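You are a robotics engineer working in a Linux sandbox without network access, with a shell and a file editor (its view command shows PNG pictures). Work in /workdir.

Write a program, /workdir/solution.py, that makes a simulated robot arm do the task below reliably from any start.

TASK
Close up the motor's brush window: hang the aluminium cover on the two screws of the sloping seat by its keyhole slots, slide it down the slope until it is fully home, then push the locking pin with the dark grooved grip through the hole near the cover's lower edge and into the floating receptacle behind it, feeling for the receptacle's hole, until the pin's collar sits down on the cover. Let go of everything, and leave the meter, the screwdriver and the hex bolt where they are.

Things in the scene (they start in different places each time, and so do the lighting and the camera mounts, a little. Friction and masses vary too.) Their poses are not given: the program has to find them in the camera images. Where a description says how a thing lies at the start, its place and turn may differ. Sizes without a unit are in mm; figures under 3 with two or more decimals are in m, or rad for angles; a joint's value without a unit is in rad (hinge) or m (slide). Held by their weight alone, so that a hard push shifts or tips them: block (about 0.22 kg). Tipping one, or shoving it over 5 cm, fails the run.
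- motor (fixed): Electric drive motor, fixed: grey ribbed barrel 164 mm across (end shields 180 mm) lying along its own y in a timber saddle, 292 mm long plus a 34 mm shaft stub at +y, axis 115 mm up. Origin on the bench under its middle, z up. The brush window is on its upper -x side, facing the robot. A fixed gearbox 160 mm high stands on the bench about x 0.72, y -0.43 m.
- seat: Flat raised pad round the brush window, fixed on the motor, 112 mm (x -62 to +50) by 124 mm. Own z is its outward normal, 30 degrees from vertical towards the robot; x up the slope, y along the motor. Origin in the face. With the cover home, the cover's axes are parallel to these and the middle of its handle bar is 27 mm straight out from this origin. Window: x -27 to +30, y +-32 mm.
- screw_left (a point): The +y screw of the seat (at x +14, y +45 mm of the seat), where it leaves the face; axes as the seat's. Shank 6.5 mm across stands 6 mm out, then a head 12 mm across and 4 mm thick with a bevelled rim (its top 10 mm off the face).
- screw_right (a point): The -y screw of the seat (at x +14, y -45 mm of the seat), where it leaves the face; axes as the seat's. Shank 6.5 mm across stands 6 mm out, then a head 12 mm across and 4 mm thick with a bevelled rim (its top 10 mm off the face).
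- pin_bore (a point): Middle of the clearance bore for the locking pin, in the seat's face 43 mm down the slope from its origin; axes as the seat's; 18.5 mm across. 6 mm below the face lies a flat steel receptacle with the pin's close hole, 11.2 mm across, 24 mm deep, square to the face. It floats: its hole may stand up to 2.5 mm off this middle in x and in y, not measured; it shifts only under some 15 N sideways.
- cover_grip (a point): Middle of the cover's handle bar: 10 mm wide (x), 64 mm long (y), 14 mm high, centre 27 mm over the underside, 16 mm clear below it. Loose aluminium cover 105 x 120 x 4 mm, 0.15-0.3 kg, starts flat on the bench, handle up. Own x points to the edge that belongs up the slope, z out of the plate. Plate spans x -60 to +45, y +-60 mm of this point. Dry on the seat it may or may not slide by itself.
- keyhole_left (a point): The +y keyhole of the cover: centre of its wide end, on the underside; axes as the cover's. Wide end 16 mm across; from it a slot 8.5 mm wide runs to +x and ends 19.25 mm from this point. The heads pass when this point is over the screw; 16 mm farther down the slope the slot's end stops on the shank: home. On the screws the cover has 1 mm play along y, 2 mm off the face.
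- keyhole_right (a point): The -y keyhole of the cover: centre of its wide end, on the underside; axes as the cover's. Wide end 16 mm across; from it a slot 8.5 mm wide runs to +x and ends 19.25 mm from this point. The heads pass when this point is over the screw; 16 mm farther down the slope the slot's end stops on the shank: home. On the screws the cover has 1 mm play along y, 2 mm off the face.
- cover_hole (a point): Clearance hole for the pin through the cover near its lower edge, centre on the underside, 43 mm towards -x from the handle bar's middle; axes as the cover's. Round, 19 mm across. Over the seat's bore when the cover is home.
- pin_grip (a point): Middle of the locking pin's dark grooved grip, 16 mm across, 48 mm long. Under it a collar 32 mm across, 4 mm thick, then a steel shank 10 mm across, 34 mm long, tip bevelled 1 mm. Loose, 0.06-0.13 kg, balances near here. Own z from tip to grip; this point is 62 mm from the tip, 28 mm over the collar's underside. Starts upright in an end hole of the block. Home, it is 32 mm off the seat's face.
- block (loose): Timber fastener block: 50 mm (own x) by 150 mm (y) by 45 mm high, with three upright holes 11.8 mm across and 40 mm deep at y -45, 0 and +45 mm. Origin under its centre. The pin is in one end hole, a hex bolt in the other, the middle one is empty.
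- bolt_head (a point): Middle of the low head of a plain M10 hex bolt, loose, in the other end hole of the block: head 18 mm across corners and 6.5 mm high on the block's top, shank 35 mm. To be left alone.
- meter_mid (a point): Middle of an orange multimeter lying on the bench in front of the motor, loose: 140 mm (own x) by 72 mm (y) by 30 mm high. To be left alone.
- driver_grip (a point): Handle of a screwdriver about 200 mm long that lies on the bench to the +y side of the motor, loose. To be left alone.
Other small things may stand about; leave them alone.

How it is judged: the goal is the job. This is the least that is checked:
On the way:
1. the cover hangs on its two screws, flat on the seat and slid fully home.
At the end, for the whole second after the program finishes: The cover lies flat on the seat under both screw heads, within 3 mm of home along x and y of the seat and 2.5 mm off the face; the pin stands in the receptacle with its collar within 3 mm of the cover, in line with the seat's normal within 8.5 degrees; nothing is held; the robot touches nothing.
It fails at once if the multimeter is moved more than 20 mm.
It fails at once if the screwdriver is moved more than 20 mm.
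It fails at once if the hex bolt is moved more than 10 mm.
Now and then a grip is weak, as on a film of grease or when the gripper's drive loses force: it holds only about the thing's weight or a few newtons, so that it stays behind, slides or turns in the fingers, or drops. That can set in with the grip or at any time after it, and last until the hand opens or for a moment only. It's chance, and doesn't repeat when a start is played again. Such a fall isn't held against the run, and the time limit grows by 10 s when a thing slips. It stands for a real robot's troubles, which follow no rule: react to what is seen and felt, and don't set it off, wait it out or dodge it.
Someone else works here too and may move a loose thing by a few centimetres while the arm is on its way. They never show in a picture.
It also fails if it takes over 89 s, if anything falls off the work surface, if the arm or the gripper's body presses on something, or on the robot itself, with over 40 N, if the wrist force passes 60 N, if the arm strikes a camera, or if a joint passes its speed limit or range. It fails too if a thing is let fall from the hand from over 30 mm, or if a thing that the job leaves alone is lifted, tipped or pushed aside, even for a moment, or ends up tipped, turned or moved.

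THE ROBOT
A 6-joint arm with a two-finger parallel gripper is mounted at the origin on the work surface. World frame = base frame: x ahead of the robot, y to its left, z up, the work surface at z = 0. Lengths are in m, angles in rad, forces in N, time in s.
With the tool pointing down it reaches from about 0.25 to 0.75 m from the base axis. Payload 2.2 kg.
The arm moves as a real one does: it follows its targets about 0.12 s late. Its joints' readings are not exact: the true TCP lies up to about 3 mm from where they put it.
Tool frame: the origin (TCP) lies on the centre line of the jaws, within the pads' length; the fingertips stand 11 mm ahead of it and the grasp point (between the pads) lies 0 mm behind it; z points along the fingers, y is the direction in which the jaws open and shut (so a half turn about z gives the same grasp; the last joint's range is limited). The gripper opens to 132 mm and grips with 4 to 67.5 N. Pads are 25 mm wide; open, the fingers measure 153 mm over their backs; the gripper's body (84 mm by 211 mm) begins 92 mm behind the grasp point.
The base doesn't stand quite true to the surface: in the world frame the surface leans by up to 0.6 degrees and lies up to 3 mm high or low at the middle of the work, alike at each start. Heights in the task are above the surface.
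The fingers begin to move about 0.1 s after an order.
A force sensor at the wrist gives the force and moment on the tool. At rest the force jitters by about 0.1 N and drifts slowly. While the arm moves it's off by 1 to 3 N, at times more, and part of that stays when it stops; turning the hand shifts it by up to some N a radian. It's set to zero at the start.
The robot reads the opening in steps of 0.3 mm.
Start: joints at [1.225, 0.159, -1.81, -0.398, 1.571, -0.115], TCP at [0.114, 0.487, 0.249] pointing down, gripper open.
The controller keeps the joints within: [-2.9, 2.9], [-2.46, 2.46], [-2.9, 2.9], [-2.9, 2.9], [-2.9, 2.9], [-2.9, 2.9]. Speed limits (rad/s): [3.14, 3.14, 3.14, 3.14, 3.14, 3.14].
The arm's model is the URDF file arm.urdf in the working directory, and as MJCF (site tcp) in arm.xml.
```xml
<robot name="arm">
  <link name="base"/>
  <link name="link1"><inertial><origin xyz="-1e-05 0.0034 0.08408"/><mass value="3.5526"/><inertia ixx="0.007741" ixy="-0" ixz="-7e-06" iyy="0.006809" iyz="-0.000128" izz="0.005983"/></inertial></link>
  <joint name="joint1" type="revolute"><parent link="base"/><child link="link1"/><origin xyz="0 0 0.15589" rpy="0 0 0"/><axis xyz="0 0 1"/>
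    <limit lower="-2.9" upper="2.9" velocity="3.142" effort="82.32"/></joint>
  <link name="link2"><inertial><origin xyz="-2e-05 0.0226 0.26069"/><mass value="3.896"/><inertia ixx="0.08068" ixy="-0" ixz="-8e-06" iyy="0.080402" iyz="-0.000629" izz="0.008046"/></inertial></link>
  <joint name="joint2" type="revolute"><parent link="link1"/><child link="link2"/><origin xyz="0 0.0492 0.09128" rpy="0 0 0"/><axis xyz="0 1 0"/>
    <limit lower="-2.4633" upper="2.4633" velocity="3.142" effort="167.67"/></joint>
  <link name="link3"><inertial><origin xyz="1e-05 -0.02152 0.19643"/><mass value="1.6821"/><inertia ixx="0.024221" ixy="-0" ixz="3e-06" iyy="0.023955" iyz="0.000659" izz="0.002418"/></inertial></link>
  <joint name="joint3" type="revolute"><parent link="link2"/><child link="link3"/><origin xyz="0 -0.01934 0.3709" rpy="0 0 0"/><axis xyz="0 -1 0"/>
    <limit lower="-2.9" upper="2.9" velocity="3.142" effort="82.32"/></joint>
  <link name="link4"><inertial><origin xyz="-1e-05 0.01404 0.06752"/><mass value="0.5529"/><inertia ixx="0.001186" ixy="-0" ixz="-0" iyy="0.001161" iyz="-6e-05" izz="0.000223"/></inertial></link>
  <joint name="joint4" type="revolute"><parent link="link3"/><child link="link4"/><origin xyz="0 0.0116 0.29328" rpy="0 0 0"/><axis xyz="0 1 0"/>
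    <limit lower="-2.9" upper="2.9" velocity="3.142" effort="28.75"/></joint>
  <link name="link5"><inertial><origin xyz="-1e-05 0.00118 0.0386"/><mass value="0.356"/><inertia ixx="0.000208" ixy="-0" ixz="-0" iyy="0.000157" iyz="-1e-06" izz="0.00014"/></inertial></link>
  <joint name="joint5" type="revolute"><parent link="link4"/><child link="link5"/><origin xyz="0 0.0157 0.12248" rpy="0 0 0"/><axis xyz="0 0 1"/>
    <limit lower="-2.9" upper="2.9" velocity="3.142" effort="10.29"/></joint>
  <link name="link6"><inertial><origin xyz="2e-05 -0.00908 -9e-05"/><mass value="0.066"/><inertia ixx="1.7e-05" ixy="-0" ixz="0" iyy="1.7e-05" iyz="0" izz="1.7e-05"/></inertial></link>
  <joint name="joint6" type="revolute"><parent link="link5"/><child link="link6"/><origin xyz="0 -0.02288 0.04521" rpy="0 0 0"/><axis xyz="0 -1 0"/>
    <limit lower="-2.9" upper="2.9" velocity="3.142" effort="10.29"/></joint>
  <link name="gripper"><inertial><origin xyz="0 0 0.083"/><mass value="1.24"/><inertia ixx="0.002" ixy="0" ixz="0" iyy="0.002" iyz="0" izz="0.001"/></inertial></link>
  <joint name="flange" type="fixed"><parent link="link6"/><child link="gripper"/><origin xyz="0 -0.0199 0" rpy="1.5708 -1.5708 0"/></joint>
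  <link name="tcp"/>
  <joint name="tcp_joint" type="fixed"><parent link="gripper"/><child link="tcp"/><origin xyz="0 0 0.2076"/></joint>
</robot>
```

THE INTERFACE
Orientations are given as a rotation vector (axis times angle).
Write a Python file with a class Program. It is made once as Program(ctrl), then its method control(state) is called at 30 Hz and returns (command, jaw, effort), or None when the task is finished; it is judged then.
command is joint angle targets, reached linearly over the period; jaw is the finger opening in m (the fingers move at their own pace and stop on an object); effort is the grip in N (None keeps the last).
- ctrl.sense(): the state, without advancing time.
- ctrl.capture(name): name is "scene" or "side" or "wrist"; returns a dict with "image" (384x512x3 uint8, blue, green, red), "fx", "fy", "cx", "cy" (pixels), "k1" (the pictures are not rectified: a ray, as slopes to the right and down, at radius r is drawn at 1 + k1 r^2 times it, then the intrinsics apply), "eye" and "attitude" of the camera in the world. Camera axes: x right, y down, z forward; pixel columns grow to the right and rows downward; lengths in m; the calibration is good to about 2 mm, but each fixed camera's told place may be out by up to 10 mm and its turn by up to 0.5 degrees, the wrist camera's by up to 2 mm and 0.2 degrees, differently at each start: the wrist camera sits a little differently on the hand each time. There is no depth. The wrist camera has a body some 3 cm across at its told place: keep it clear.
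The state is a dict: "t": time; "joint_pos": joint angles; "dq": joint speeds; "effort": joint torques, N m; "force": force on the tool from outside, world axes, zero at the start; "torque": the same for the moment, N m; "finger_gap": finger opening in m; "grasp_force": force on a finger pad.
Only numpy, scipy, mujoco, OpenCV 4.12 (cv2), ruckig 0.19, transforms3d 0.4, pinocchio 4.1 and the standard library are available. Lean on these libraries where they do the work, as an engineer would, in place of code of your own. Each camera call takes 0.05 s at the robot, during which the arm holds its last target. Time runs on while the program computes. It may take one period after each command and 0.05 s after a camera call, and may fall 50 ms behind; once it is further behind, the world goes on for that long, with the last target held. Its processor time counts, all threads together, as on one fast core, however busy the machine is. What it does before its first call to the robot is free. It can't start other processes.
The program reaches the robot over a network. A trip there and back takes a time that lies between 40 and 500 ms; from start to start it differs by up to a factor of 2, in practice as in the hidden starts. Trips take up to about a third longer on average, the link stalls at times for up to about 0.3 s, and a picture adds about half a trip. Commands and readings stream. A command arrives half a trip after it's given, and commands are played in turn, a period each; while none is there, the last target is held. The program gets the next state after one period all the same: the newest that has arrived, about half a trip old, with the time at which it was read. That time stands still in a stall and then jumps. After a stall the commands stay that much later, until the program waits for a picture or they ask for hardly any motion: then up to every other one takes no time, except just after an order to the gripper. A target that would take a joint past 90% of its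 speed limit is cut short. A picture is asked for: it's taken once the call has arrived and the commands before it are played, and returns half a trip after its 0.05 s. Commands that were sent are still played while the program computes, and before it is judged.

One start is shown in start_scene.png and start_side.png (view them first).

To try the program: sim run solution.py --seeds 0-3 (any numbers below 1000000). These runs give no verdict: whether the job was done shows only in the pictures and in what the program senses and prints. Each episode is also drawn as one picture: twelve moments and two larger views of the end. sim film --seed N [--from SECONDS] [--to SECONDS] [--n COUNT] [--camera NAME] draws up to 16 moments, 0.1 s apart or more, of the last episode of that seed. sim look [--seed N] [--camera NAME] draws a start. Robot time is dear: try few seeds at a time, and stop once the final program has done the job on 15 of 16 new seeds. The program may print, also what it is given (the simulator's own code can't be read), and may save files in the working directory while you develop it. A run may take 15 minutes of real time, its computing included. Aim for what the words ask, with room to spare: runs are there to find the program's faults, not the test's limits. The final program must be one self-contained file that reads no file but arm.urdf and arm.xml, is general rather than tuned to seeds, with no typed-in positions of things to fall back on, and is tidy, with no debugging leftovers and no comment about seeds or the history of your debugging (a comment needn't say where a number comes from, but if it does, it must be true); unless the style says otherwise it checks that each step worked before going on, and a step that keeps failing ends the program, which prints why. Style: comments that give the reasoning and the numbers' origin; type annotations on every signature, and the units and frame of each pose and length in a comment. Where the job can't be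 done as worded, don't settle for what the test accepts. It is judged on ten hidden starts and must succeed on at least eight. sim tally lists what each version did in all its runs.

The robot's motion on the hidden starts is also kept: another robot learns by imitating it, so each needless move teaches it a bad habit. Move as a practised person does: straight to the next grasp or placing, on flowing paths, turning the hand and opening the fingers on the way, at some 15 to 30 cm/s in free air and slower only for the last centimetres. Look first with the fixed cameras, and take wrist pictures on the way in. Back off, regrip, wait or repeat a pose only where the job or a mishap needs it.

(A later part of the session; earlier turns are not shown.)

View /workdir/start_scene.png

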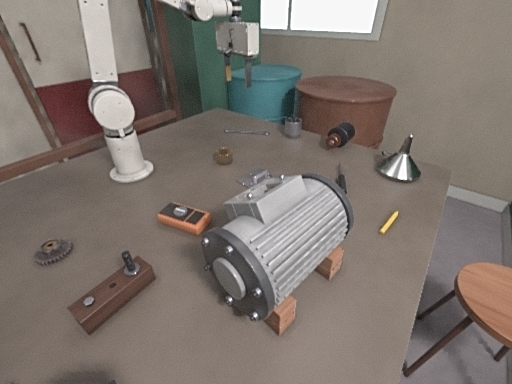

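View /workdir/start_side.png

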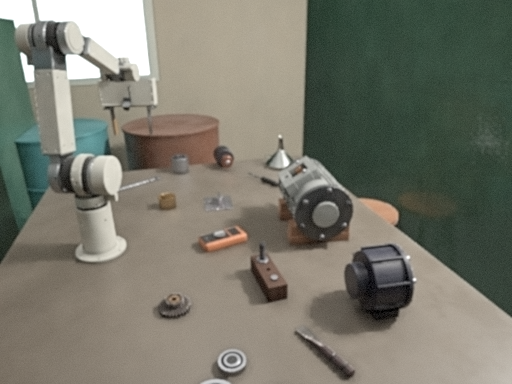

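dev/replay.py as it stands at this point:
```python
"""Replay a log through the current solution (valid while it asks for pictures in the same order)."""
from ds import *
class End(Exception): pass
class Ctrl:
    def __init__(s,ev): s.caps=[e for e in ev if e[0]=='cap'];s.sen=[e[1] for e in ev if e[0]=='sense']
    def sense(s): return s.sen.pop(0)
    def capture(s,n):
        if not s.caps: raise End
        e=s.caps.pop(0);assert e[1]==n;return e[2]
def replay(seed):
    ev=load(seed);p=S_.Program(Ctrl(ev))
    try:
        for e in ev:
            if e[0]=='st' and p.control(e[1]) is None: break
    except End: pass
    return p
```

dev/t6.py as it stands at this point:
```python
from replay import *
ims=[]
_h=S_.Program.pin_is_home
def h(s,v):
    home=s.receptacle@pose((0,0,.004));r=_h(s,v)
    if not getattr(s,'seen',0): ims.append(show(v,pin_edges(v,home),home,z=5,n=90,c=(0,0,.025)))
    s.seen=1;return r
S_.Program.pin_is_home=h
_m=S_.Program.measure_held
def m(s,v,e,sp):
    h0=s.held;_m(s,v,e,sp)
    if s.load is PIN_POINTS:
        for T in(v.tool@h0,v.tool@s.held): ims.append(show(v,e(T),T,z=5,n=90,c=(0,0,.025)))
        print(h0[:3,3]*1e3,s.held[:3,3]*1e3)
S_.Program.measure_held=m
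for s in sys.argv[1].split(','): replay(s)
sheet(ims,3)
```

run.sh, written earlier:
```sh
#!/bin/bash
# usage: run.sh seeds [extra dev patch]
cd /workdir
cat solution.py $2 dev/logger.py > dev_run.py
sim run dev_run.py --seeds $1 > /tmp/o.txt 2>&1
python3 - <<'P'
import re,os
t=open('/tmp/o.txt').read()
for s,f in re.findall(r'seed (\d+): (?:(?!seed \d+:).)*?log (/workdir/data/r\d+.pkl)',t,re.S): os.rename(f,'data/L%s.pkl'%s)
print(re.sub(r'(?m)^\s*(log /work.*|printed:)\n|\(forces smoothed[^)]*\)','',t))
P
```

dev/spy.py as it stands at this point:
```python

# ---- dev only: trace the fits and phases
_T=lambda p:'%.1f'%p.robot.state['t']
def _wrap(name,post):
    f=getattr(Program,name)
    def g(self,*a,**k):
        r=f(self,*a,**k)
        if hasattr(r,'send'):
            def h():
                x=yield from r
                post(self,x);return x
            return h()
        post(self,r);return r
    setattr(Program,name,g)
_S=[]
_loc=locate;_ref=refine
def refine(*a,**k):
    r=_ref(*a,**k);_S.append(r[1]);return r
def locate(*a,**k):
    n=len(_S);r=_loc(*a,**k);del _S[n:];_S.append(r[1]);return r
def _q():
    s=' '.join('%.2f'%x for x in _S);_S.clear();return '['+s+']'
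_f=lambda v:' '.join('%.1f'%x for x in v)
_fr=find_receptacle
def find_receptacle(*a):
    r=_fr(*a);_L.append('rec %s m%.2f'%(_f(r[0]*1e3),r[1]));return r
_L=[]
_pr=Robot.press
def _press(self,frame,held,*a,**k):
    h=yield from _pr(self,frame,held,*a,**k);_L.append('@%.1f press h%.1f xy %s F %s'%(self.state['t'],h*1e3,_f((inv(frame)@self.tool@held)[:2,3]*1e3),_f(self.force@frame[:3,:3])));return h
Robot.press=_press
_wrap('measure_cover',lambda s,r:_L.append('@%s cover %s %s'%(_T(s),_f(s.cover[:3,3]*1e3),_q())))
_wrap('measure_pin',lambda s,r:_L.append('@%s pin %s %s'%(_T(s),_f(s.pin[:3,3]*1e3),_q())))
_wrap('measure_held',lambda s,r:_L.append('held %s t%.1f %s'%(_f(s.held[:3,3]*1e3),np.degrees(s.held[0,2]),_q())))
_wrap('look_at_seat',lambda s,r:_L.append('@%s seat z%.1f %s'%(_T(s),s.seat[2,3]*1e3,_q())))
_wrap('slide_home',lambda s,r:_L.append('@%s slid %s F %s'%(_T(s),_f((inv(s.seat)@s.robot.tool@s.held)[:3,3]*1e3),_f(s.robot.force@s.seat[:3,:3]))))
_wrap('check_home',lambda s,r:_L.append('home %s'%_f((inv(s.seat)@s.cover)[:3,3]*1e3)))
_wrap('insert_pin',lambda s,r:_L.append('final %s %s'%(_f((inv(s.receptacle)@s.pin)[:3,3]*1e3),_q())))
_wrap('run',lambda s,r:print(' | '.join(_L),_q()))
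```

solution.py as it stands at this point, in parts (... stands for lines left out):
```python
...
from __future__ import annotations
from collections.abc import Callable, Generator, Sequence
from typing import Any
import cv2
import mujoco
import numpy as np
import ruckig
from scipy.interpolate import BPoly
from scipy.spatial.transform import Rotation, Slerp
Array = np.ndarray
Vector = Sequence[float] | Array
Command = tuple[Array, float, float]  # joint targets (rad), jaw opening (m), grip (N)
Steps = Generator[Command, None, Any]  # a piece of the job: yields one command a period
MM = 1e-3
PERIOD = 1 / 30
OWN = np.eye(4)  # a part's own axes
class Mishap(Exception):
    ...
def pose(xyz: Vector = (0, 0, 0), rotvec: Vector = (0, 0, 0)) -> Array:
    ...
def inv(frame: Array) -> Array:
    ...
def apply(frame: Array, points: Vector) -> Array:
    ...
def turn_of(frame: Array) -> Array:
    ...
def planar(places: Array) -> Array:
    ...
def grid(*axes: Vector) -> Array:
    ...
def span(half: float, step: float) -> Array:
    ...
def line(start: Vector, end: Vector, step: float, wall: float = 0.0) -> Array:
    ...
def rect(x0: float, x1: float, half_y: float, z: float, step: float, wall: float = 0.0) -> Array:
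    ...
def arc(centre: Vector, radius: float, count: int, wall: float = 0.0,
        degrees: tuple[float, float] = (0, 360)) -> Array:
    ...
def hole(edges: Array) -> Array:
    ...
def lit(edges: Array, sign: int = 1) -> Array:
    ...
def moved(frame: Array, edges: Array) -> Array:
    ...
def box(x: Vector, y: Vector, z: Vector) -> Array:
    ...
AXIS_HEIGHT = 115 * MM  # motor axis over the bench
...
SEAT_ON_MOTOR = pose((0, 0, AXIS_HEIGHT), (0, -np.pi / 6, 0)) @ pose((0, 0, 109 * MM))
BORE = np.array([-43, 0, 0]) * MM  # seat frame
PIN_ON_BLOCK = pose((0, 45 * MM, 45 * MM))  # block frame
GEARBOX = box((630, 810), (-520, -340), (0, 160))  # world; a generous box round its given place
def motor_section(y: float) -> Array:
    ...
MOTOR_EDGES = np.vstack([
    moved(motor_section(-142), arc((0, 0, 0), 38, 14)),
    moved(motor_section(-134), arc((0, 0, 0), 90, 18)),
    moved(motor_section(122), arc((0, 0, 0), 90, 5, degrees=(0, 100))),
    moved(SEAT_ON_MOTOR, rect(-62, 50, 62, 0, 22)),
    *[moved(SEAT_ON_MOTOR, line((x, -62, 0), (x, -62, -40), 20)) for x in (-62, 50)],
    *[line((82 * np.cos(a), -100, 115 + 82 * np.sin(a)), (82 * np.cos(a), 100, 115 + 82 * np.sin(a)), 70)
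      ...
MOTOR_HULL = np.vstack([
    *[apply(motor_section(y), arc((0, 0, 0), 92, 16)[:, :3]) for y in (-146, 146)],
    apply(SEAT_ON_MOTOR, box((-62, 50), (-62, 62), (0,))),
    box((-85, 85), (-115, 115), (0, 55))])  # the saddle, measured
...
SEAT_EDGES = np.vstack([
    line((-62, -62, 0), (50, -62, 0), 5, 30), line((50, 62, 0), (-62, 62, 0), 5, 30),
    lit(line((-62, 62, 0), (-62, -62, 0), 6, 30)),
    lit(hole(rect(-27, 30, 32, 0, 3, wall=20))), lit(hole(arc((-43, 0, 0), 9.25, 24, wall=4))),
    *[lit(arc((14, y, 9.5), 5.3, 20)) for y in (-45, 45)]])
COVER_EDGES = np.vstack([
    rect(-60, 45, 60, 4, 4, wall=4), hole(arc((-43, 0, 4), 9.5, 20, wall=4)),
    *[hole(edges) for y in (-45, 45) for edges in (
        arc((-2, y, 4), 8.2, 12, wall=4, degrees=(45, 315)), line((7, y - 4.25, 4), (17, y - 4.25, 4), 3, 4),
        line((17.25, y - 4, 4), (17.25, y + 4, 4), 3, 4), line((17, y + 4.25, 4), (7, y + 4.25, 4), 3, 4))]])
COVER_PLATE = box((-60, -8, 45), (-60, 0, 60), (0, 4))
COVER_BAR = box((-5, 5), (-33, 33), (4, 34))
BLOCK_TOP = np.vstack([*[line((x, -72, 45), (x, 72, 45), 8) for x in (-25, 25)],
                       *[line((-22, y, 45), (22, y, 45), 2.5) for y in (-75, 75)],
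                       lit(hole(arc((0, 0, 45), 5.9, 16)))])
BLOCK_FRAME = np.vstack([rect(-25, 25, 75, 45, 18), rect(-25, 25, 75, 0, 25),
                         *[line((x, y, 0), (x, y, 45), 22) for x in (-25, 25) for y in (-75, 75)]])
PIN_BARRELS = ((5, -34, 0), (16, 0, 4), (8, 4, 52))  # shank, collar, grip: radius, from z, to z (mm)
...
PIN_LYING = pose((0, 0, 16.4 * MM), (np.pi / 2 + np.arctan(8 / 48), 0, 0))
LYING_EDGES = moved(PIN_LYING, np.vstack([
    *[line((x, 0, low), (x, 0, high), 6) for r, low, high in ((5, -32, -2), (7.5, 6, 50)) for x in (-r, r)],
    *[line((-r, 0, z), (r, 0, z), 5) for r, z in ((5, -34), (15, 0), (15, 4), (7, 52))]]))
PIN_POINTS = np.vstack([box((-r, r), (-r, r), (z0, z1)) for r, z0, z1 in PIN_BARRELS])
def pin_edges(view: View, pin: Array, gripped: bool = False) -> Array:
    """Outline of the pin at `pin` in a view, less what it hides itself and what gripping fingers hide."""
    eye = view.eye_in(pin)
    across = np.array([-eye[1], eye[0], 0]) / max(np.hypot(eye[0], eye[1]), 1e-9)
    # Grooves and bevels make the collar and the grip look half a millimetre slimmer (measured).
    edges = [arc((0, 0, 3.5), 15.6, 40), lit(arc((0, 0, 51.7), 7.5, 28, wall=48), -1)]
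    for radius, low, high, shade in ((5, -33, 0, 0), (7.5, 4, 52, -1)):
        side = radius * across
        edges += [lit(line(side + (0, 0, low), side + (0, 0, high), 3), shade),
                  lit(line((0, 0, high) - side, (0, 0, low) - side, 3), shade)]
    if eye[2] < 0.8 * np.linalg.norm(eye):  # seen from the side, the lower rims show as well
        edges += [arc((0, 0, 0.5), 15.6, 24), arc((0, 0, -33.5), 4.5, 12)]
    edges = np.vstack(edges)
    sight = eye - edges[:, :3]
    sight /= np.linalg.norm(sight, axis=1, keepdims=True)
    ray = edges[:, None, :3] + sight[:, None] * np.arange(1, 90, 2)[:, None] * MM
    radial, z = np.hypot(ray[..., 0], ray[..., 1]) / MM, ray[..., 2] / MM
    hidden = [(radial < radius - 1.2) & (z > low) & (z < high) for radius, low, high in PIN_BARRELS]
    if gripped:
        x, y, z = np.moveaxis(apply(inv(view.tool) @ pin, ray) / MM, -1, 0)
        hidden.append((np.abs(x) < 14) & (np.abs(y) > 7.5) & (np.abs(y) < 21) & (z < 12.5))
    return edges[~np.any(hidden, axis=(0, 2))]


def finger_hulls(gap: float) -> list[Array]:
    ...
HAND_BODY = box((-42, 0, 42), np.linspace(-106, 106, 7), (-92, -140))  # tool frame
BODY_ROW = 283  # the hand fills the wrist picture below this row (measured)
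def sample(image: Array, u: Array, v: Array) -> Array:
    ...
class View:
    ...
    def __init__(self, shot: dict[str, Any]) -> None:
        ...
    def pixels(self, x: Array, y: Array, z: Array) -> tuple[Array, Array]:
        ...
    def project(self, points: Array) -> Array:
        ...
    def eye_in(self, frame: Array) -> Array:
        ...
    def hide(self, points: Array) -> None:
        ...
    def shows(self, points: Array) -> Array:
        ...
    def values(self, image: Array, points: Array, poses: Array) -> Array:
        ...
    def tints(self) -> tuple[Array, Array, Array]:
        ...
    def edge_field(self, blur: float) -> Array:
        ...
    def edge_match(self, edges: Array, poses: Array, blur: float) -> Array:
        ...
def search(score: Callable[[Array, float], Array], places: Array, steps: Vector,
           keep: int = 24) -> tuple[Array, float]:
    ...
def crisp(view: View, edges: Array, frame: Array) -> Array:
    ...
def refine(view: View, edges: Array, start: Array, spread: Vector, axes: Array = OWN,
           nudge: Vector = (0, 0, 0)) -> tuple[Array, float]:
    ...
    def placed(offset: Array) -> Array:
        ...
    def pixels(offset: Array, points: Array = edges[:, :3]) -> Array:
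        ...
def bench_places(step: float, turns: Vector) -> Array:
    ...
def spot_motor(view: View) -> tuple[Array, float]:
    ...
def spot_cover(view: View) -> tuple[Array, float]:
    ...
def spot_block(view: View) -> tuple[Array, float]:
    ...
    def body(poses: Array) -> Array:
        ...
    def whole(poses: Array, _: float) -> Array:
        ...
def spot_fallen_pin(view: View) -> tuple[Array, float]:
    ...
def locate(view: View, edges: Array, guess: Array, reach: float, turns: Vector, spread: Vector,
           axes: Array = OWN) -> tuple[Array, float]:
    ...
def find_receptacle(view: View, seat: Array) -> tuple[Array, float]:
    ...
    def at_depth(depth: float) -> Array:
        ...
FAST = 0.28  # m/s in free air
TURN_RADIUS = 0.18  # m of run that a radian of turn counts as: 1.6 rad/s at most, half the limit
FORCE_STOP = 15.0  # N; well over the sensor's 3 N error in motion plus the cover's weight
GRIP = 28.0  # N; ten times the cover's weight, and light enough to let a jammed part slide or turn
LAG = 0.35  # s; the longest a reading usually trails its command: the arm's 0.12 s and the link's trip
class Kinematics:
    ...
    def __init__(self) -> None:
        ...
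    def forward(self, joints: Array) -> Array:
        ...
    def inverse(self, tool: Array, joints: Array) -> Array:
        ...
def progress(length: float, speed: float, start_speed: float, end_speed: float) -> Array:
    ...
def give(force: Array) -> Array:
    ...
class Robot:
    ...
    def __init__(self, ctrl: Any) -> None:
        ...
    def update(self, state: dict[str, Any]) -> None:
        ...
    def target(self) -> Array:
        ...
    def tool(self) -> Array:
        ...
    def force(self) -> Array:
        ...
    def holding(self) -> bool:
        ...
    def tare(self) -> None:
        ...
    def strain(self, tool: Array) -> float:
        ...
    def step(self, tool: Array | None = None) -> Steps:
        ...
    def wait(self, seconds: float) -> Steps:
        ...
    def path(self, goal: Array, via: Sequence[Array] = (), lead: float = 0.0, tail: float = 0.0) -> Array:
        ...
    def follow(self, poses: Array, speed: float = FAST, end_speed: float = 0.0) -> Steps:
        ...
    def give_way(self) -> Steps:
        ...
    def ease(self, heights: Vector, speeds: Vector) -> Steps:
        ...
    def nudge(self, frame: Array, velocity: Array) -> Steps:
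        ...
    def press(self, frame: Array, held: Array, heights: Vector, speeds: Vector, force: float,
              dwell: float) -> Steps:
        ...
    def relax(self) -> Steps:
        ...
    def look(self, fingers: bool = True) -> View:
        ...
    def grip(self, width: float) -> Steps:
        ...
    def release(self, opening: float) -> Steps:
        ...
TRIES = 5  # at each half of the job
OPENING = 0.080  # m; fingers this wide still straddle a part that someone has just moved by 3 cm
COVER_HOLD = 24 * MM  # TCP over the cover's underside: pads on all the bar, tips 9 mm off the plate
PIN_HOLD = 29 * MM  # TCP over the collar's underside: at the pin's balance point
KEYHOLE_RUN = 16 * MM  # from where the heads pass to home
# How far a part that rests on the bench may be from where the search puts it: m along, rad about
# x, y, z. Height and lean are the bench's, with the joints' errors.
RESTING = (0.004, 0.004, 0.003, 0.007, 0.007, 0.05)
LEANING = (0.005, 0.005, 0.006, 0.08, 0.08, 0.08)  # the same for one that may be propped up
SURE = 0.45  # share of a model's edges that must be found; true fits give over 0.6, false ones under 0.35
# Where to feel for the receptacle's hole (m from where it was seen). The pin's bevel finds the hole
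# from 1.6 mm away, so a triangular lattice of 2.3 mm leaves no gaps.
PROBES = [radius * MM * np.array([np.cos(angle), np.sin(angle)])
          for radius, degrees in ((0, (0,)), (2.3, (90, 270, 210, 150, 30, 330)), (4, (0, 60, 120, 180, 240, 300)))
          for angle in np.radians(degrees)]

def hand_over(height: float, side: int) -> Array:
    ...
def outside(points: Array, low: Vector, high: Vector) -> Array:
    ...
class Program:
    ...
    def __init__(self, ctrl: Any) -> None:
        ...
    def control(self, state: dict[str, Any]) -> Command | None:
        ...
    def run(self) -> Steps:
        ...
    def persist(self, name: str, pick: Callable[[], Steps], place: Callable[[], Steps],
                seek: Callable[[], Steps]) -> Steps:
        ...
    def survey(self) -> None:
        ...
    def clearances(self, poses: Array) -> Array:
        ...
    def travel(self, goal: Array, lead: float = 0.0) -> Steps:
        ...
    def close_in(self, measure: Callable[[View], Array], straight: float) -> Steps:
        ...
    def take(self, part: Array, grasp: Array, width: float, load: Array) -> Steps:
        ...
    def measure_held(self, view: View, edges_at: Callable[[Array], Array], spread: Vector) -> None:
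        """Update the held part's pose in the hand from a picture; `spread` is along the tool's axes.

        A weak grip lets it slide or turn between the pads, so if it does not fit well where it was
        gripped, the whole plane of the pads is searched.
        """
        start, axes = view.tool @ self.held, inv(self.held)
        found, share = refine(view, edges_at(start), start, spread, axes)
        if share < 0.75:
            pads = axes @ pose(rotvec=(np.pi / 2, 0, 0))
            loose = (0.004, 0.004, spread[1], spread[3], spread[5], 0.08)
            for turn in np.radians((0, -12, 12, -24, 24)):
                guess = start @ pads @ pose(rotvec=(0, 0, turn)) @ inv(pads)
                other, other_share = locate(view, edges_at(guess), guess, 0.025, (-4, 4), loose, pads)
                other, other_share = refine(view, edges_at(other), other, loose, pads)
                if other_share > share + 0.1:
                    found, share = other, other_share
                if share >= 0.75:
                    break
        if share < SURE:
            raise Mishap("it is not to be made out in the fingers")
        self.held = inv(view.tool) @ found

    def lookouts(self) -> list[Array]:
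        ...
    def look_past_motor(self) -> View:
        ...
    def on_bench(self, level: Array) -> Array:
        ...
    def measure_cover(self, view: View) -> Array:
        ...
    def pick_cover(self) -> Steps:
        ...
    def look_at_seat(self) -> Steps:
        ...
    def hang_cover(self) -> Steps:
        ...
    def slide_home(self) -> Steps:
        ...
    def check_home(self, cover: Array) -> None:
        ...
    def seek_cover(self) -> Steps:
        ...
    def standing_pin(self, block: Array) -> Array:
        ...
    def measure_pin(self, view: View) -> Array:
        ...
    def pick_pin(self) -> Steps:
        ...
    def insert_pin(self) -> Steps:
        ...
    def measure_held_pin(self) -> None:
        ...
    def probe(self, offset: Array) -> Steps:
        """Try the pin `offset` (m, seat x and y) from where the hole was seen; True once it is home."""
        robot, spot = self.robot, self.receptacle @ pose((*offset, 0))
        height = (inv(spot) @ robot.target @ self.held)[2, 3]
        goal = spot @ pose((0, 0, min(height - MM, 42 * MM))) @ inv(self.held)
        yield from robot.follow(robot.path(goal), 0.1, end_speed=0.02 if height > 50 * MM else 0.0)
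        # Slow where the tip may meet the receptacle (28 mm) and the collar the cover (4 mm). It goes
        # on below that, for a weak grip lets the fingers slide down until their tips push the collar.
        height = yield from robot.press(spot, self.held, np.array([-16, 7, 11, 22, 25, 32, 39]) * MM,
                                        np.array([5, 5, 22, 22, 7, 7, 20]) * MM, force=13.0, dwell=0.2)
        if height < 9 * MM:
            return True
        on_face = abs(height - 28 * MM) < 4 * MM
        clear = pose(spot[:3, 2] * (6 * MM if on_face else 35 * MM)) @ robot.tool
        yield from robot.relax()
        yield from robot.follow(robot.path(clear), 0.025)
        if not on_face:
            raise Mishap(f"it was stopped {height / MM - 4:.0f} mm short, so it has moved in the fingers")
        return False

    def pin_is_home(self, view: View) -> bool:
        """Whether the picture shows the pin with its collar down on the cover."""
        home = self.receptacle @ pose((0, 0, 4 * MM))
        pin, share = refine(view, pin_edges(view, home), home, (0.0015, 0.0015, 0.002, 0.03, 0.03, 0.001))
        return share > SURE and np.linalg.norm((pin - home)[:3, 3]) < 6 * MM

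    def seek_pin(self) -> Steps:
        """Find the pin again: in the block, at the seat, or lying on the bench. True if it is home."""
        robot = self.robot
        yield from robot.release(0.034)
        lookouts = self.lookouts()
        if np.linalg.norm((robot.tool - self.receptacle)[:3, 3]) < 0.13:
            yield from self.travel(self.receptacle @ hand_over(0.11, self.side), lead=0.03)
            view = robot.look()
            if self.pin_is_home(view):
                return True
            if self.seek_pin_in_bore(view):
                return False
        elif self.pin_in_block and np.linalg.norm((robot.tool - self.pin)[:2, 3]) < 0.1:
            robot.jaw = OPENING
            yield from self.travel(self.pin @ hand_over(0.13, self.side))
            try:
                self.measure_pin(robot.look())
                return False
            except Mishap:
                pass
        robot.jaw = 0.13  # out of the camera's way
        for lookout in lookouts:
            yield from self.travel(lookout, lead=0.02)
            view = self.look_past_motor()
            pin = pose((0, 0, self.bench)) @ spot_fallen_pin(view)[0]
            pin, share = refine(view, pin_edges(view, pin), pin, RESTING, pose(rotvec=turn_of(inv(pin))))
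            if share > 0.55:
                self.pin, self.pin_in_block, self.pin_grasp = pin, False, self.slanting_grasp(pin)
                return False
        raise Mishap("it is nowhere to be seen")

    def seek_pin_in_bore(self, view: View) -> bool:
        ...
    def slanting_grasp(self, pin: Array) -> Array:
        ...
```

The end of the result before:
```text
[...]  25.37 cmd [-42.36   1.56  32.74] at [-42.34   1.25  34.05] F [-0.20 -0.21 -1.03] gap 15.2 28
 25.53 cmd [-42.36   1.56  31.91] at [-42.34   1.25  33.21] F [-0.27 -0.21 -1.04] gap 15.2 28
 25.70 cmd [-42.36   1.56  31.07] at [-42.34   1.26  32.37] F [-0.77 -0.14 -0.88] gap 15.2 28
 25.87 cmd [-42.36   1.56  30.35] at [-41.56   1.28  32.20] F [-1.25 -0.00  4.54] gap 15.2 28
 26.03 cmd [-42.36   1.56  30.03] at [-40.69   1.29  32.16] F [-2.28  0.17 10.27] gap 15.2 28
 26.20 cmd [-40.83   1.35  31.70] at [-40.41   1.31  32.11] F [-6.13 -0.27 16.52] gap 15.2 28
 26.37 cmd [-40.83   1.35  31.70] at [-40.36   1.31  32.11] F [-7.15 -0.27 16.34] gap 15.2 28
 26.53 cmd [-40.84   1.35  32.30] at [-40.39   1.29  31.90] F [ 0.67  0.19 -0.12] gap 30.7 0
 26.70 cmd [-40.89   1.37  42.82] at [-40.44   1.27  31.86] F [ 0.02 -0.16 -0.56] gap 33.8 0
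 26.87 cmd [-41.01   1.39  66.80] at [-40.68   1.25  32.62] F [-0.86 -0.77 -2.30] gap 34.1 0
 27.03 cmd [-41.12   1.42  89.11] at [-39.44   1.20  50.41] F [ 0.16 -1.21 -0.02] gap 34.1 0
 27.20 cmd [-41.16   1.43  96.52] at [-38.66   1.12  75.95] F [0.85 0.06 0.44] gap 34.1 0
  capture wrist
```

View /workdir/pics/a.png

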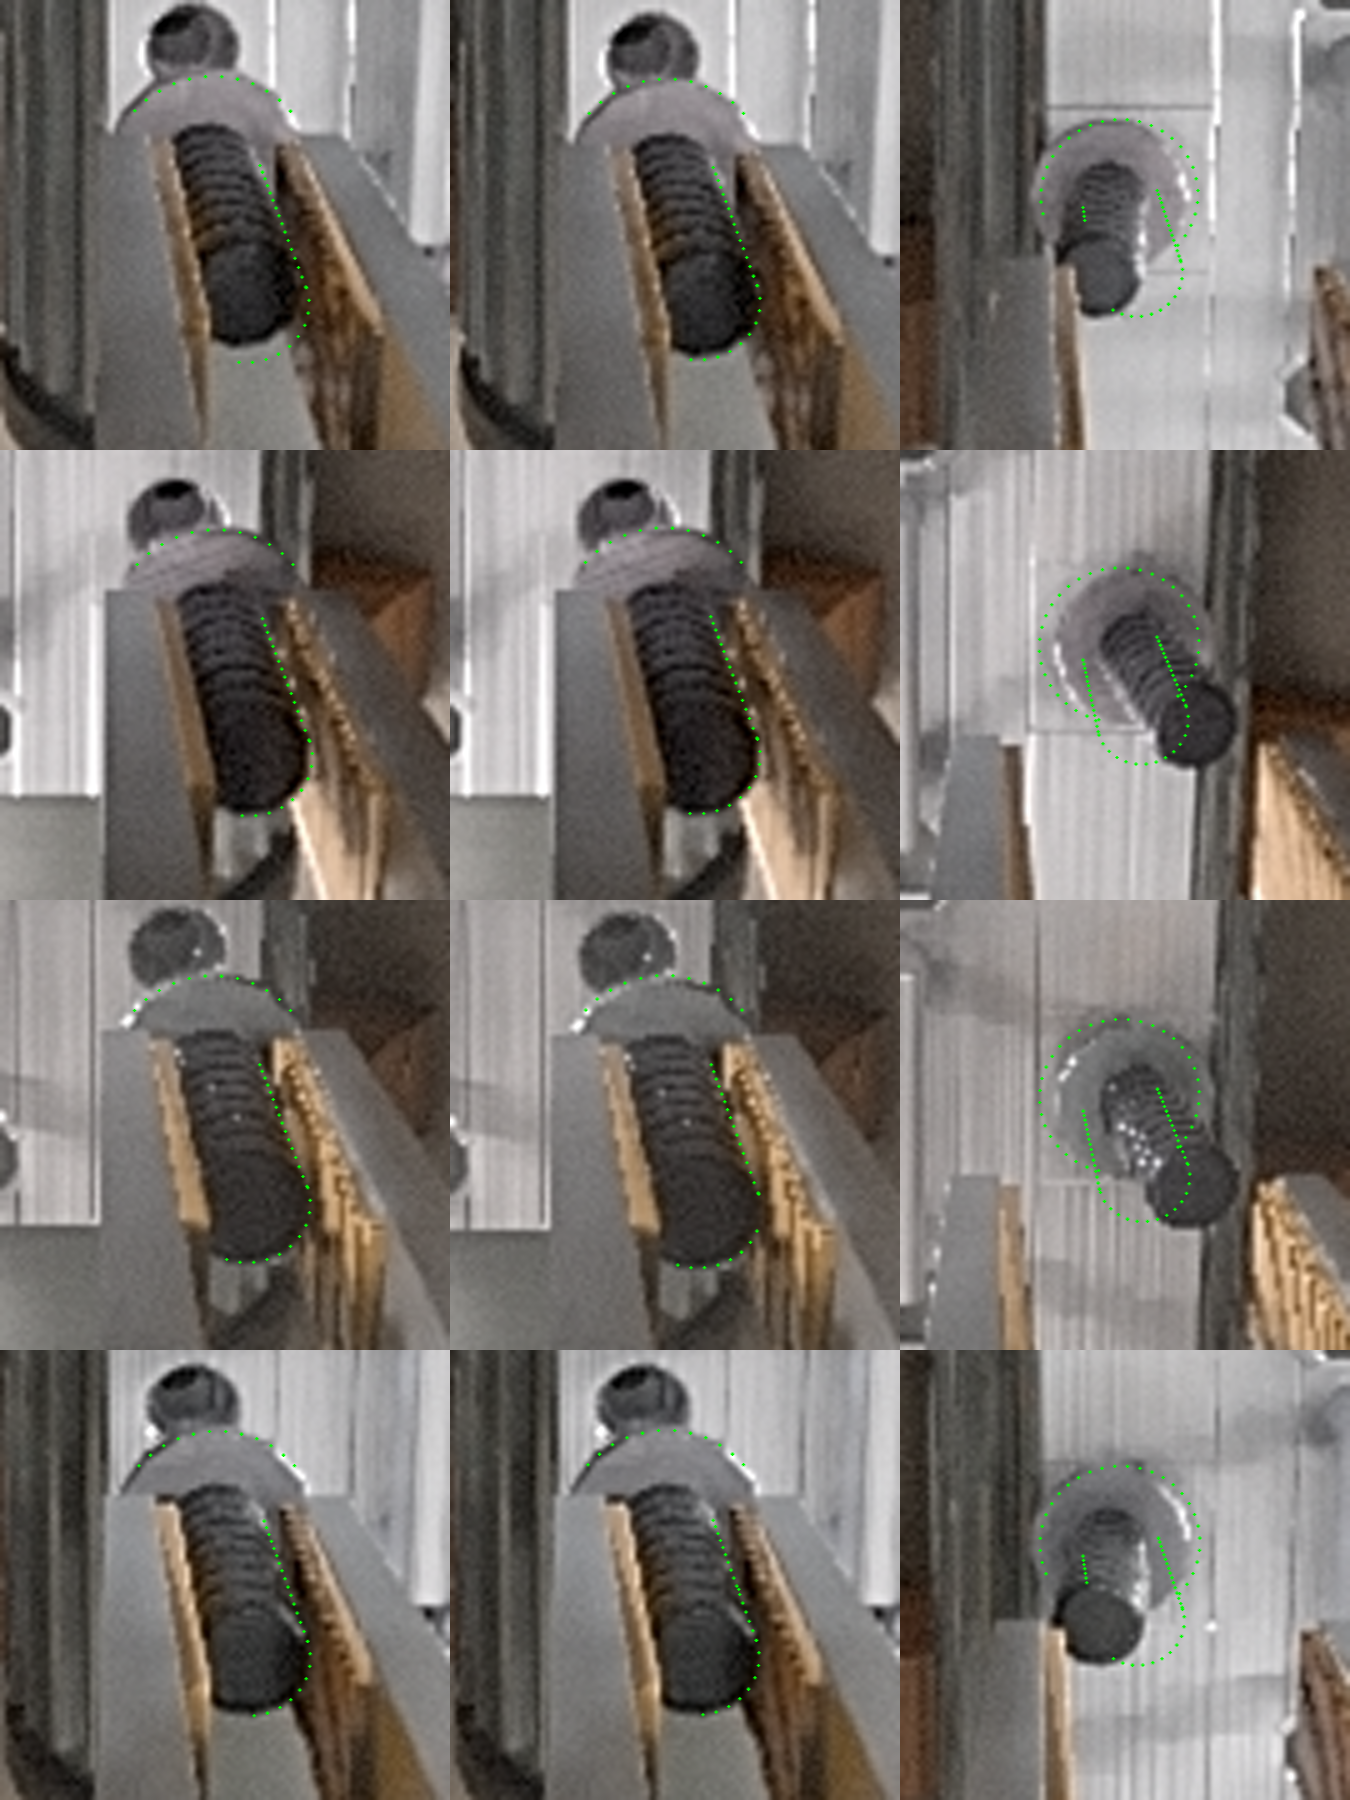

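```bash
cd /workdir/dev; cat > t7.py <<'E'
from replay import *
ims=[]
def fitpin(v,home):
    best=None
    for lean in (0,3,5,7,9):
        g=home@pose((0,0,-.015),(0,-np.radians(lean),0))@pose((0,0,.015+.016*np.radians(lean)))
        T,q=refine(v,pin_edges(v,g),g,(.0015,.0015,.001,.03,.04,.001));T,q=refine(v,pin_edges(v,T),T,(.0015,.0015,.001,.03,.04,.001))
        if best is None or q>best[1]:best=T,q
    return best
_h=S_.Program.pin_is_home
def h(s,v):
    home=s.receptacle@pose((0,0,.004));T,q=fitpin(v,home);d=inv(home)@T;print('#',d[:3,3]*1e3,np.degrees(turn_of(d)),q)
    ims.append(show(v,pin_edges(v,T),T,z=5,n=90,c=(0,0,.025)));return _h(s,v)
S_.Program.pin_is_home=h
for s in sys.argv[1].split(','): replay(s)
sheet(ims,3)
E
OPENBLAS_NUM_THREADS=1 python3 t7.py 3,6,9,10 | grep '^#'; cd ..; sim film --seed 9 --from 24.6 --to 27.8 --n 12 --camera wrist
```

View /workdir/pics/a.png

View /workdir/pics/film_36_9.png

```text
# [-2.67  0.15  1.58] [ 0.43 -5.68  0.03] 0.8620689655172413
# [-3.06 -0.42 -0.05] [-0.43 -4.52  0.03] 0.8
# [-3.34 -0.19  0.58] [-0.81 -5.59 -0.02] 0.6329113924050633
# [-3.16 -0.07  0.07] [-0.64 -5.78 -0.00] 0.6875
# [-3.20  0.97  0.41] [-0.31 -5.29  0.00] 0.8148148148148148
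# [-2.99 -0.59 -0.10] [-0.53 -4.09  0.01] 0.6507936507936508
picture: /workdir/pics/part_0_9.png
```

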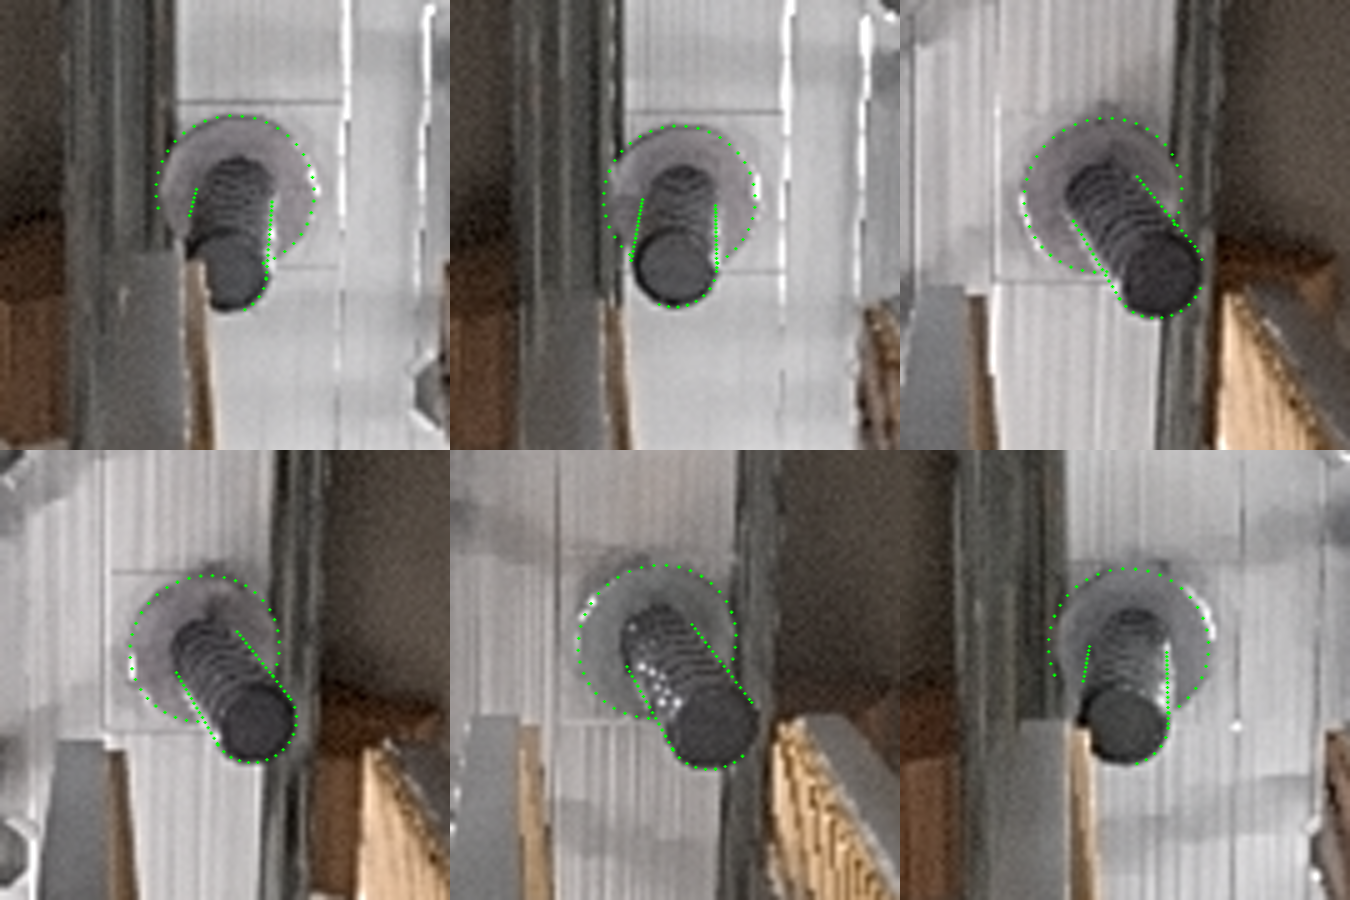

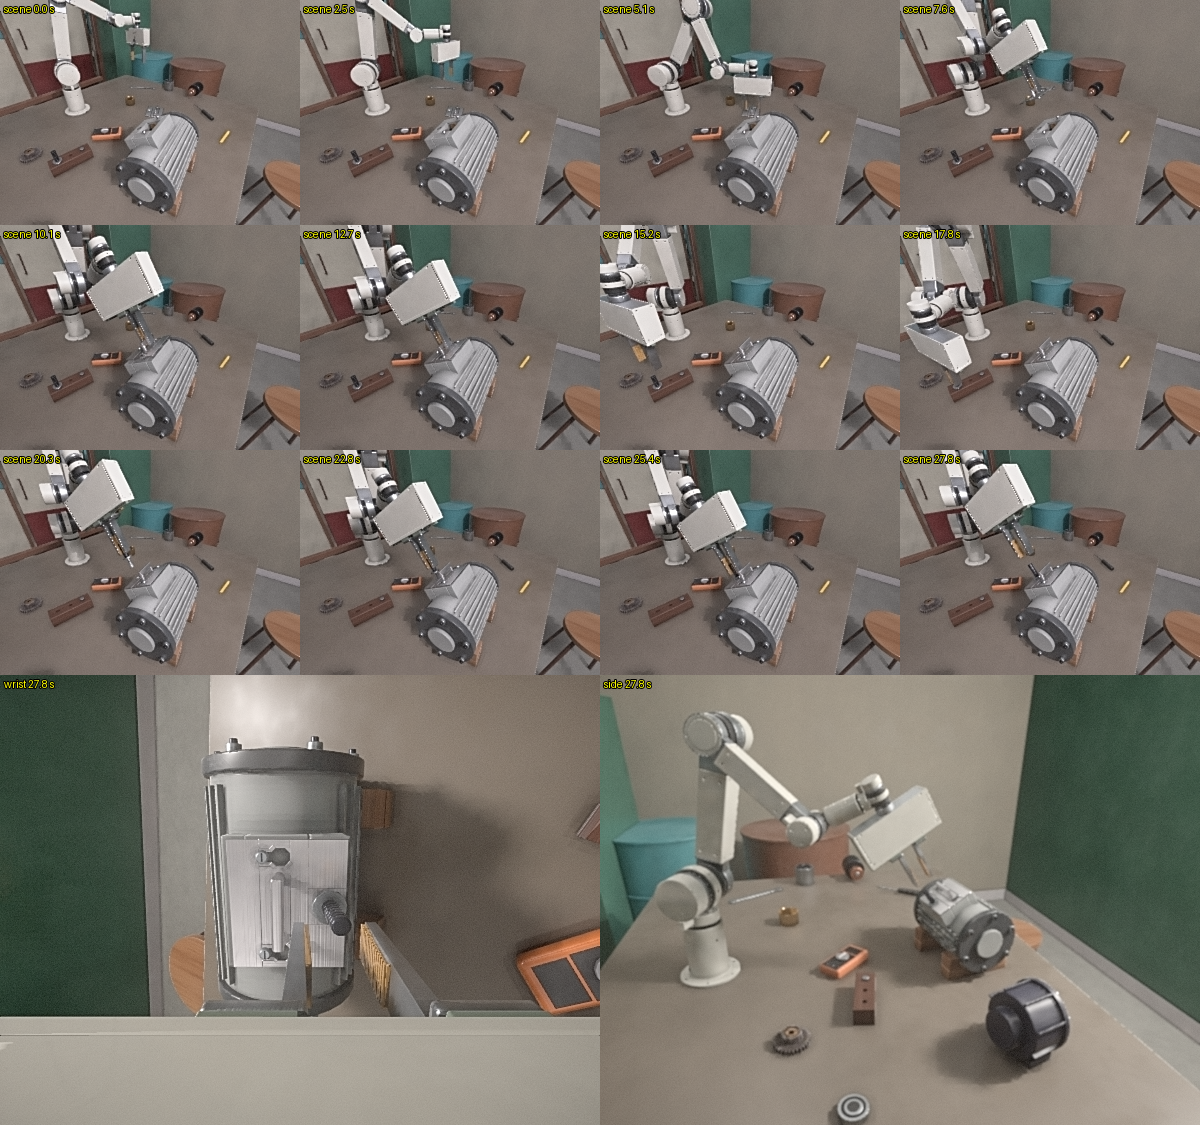

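```bash
cd /workdir/dev; cat > ed.py <<'E'
class Ed:
    def __init__(s,p='/workdir/solution.py'): s.p=p;s.t=open(p).read()
    def rep(s,a,b):
        assert s.t.count(a)==1,(s.t.count(a),a)
        s.t=s.t.replace(a,b)
    def span(s,a,b,new):
        i=s.t.index(a);j=s.t.index(b,i);s.t=s.t[:i]+new+s.t[j:]
    def save(s): open(s.p,'w').write(s.t)
E
rm p1_vision.py p2_motion.py p3_job.py t1.py; python3 - <<'E'
from ed import *
e=Ed()
e.rep("    edges = [arc((0, 0, 3.5), 15.6, 40), lit(arc((0, 0, 51.7), 7.5, 28, wall=48), -1)]\n",
"""    edges = [lit(arc((0, 0, 51.7), 7.5, 28, wall=48), -1), lit(arc((0, 0, 4), 7.5, 28), -1)]
    if not gripped or eye[2] < 0.8 * np.linalg.norm(eye):  # past the fingertips its two rims merge
        edges.append(arc((0, 0, 3.5), 15.6, 40))
""")
e.span("    def pin_is_home","    def seek_pin(",'''    def pin_is_home(self, view: View) -> bool:
        """Whether the picture shows the pin with its collar down on the cover.

        Let go, it sags some 5 degrees downhill in its hole (measured), about a point on its shank.
        """
        home = self.receptacle @ pose((0, 0, 4 * MM))
        sagging = home @ pose((0, 0, -30 * MM), (0, -np.radians(5), 0)) @ pose((0, 0, 30 * MM))
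        pin, share = max((locate(view, pin_edges(view, guess), guess, 0.0, (0,), (0.002, 0.002, 0.001, 0.03, 0.03, 0.001))
                          for guess in (home, sagging)), key=lambda fit: fit[1])
        # Standing 24 mm proud, on the receptacle's face, it would seem 8 mm aside from this angle.
        error = inv(home) @ pin
        return share > SURE and abs(error[1, 3]) < 3 * MM and np.linalg.norm(turn_of(error)[:2]) < np.radians(8)

''')
e.rep("        if share < 0.75:\n            pads","        if share < 0.65:\n            pads")
e.rep("if other_share > share + 0.1:","if other_share > share + 0.15:")
e.rep("SURE = 0.45  # share of a model's edges that must be found; true fits give over 0.6, false ones under 0.35","SURE = 0.5  # share of a model's edges that must be found; true fits mostly give 0.7 to 1")
e.rep("np.array([5, 5, 22, 22, 7, 7, 20])","np.array([6, 6, 24, 24, 7, 7, 20])")
e.save()
t=open('spy.py').read()
t=t.replace("_wrap('insert_pin',lambda s,r:_L.append('final %s %s'%(_f((inv(s.receptacle)@s.pin)[:3,3]*1e3),_q())))","""_pih=Program.pin_is_home
def _ph(s,v):
    global locate
    l=locate;R=[]
    def locate(*a,**k):
        r=l(*a,**k);R.append(r);return r
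    x=_pih(s,v);locate=l;T=inv(s.receptacle)@max(R,key=lambda r:r[1])[0]
    _L.append('final %s %s lean %s %s'%(x,_f(T[:3,3]*1e3),_f(np.degrees(turn_of(T)[:2])),_q()));return x
Program.pin_is_home=_ph""")
open('spy.py','w').write(t)
E
OPENBLAS_NUM_THREADS=1 python3 t6.py 3,6,9,10 | grep -v '^[0-9]'; cd ..;  dev/run.sh 11-16 dev/spy.py
```

```text
[-0.41 -0.63 29.28] [-0.28 -1.36 31.26]
Done: the cover is home and the pin is seated.
[-0.07 -0.27 29.11] [-0.19 -0.44 29.61]
Done: the cover is home and the pin is seated.
[-0.17  0.06 28.88] [-0.16  0.19 28.71]
Done: the cover is home and the pin is seated.
[ 0.27 -2.26 29.69] [ 0.11 -2.44 30.02]
Done: the cover is home and the pin is seated.
seed 11: ran (27.69 s, 0.17 s of it while the program computed)
  peaks : {'wrist_N': 26.96, 'joint_speed': 0.39}
    Done: the cover is home and the pin is seated.
    @3.7 cover 416.6 346.2 0.2 [0.97] | @4.8 cover 416.6 346.4 0.2 [0.94] | held -0.4 -0.2 24.9 t-0.1 [0.81] | rec -1.2 -2.3 m0.89 | @7.7 seat z209.9 [0.81] | @11.1 press h-1.1 xy 16.8 -0.0 F -0.4 -0.8 4.2 | @12.7 slid -0.7 -0.7 -0.6 F 6.1 6.3 -1.1 | held -0.1 -0.6 23.2 t-0.3 [0.96] | home -0.4 -1.1 1.4 | @15.1 pin 538.5 -315.8 45.1 [0.85 0.65 1.00] | @16.3 pin 539.0 -315.7 45.4 [0.91 0.74 0.94] | held -0.6 -0.0 28.3 t0.0 [0.83] | @25.0 press h2.7 xy 0.9 0.5 F -11.8 0.8 22.1 | final True -3.8 1.1 3.9 lean -0.4 -5.3 [0.73 0.76] []
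seed 12: ran (29.07 s, 0.24 s of it while the program computed)
  peaks : {'wrist_N': 17.26, 'joint_speed': 0.3}
    Done: the cover is home and the pin is seated.
    @4.0 cover 426.7 -244.5 3.7 [0.97] | @5.0 cover 426.9 -244.5 4.0 [0.96] | held 0.2 -0.9 24.3 t-0.0 [0.95] | rec 0.2 2.3 m0.85 | @7.8 seat z211.3 [0.72] | @11.2 press h-0.8 xy 16.7 0.2 F -1.4 -0.7 4.6 | @12.9 slid 0.8 -0.3 -0.6 F 6.4 5.9 1.5 | held 0.4 -1.1 24.0 t0.1 [0.99] | home 0.5 -0.1 -0.1 | @15.2 pin 483.1 242.5 48.4 [0.69 0.58 0.78] | @16.4 pin 483.5 242.8 48.4 [0.80 0.74 0.86] | held 0.1 -1.2 30.0 t0.1 [0.72] | @26.4 press h-7.8 xy 0.8 0.3 F -3.4 -0.8 16.3 | final True -1.8 -1.0 3.9 lean 0.0 -6.0 [0.72 0.81] []
seed 13: ran (28.43 s, 0.27 s of it while the program computed)
  peaks : {'wrist_N': 23.66, 'joint_speed': 0.26}; upsets: ['cover was moved 32 mm at 3.4 s']
    Done: the cover is home and the pin is seated.
    @4.3 cover 510.7 -258.4 3.1 [0.93] | @5.5 cover 510.6 -258.5 3.4 [0.95] | held 0.9 0.6 23.3 t0.0 [0.94] | rec -0.2 1.5 m0.82 | @8.3 seat z210.2 [0.81] | @11.8 press h1.6 xy 16.7 0.1 F -1.4 -0.2 4.1 | @13.3 slid 0.6 -0.6 1.9 F 6.3 6.6 0.1 | held 1.0 0.5 23.1 t0.0 [0.95] | home 0.3 -0.6 2.5 | @16.1 pin 379.0 305.5 48.2 [0.89 0.84 0.93] | @17.2 pin 379.0 305.7 48.1 [0.85 0.74 0.94] | held -0.2 0.2 30.2 t0.1 [0.91] | @25.7 press h4.9 xy 2.0 0.2 F -7.5 -1.9 20.1 | final True -1.8 -1.0 3.9 lean 0.6 -6.6 [0.65 0.82] []
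seed 14: ran (25.85 s, 0.32 s of it while the program computed)
  peaks : {'wrist_N': 22.48, 'joint_speed': 0.34}
    Done: the cover is home and the pin is seated.
    @3.6 cover 492.8 304.7 0.8 [0.96] | @4.6 cover 492.8 305.0 1.1 [0.90] | held 0.1 -0.7 23.0 t-0.0 [0.86] | rec 1.0 3.0 m0.77 | @7.4 seat z209.6 [0.75] | @10.6 press h1.6 xy 16.5 -0.2 F -1.0 0.4 5.3 | @12.0 slid -0.6 1.3 3.0 F 6.3 0.5 -0.9 | held -0.4 -0.8 23.2 t-0.1 [0.89] | home -0.6 1.7 3.1 | @14.4 pin 421.5 -265.7 46.3 [0.75 0.51 0.96] | @15.5 pin 421.7 -266.0 47.0 [0.72 0.65 0.74] | held 0.6 -0.1 27.9 t0.1 [0.50 0.64 0.58 0.53 0.49 0.63 0.58 0.38 0.42 0.40 0.47] | @23.2 press h5.6 xy 0.9 -0.6 F -9.5 4.2 20.5 | final True -3.3 0.4 3.9 lean -0.4 -6.1 [0.46 0.62] []
seed 15: ran (33.1 s, 0.42 s of it while the program computed)
  peaks : {'wrist_N': 28.01, 'joint_speed': 0.34}
    18.6 s, pin: it slipped out of the fingers
    Done: the cover is home and the pin is seated.
    @3.8 cover 447.8 247.1 1.5 [0.96] | @4.9 cover 447.7 246.9 1.7 [0.90] | held 0.0 -2.9 23.2 t-0.0 [0.73] | rec 1.0 -1.5 m0.82 | @7.5 seat z210.7 [0.71] | @10.5 press h2.0 xy 16.4 0.1 F -1.6 -0.3 5.0 | @12.3 slid -0.8 -0.3 2.5 F 7.7 5.0 1.0 | held -0.4 -3.0 23.2 t-0.1 [0.85] | home -0.9 0.1 3.1 | @15.0 pin 399.7 -261.5 46.4 [0.81 0.60 0.98] | @16.2 pin 400.0 -261.5 46.5 [0.79 0.55 0.94] | @19.5 pin 399.2 -261.1 46.3 [0.86 0.76 0.94] | @20.7 pin 399.1 -261.2 46.1 [0.84 0.64 0.99] | @21.9 pin 399.3 -261.4 46.4 [0.76 0.48 0.88] | held 1.5 -2.4 28.1 t-0.0 [0.74] | @30.4 press h5.5 xy 0.6 0.5 F -13.0 -2.1 23.0 | final True -4.1 1.6 3.8 lean -0.4 -5.9 [0.61 0.64] []
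seed 16: ran (27.79 s, 0.25 s of it while the program computed)
  peaks : {'wrist_N': 22.5, 'joint_speed': 0.37}; upsets: ['cover was moved 20 mm at 3.3 s']
    Done: the cover is home and the pin is seated.
    @4.2 cover 495.4 -251.1 2.4 [0.97] | @5.3 cover 495.3 -251.0 2.8 [0.95] | held -1.4 -0.9 29.2 t0.1 [0.84] | rec 0.8 1.0 m0.71 | @8.1 seat z210.0 [0.73] | @11.0 press h2.6 xy 16.6 -0.1 F -0.6 0.3 5.0 | @12.7 slid 0.2 1.0 1.1 F 6.7 1.3 0.4 | held -1.7 -0.8 28.9 t0.1 [0.98] | home 0.2 0.4 1.9 | @15.3 pin 408.2 227.8 47.7 [0.92 0.86 0.98] | @16.5 pin 408.3 228.1 47.5 [0.89 0.82 0.93] | held 0.1 -1.1 30.1 t0.1 [0.78] | @25.1 press h3.9 xy 1.9 -0.1 F -7.1 0.4 19.6 | final True -1.9 -0.6 4.1 lean -0.0 -6.2 [0.61 0.84] []
seed 11 drawn, picture: /workdir/pics/film_42_11.png
seed 12 drawn, picture: /workdir/pics/film_42_12.png
seed 13 drawn, picture: /workdir/pics/film_42_13.png
seed 14 drawn, picture: /workdir/pics/film_42_14.png
seed 15 drawn, picture: /workdir/pics/film_42_15.png
seed 16 drawn, picture: /workdir/pics/film_42_16.png
6 run
```

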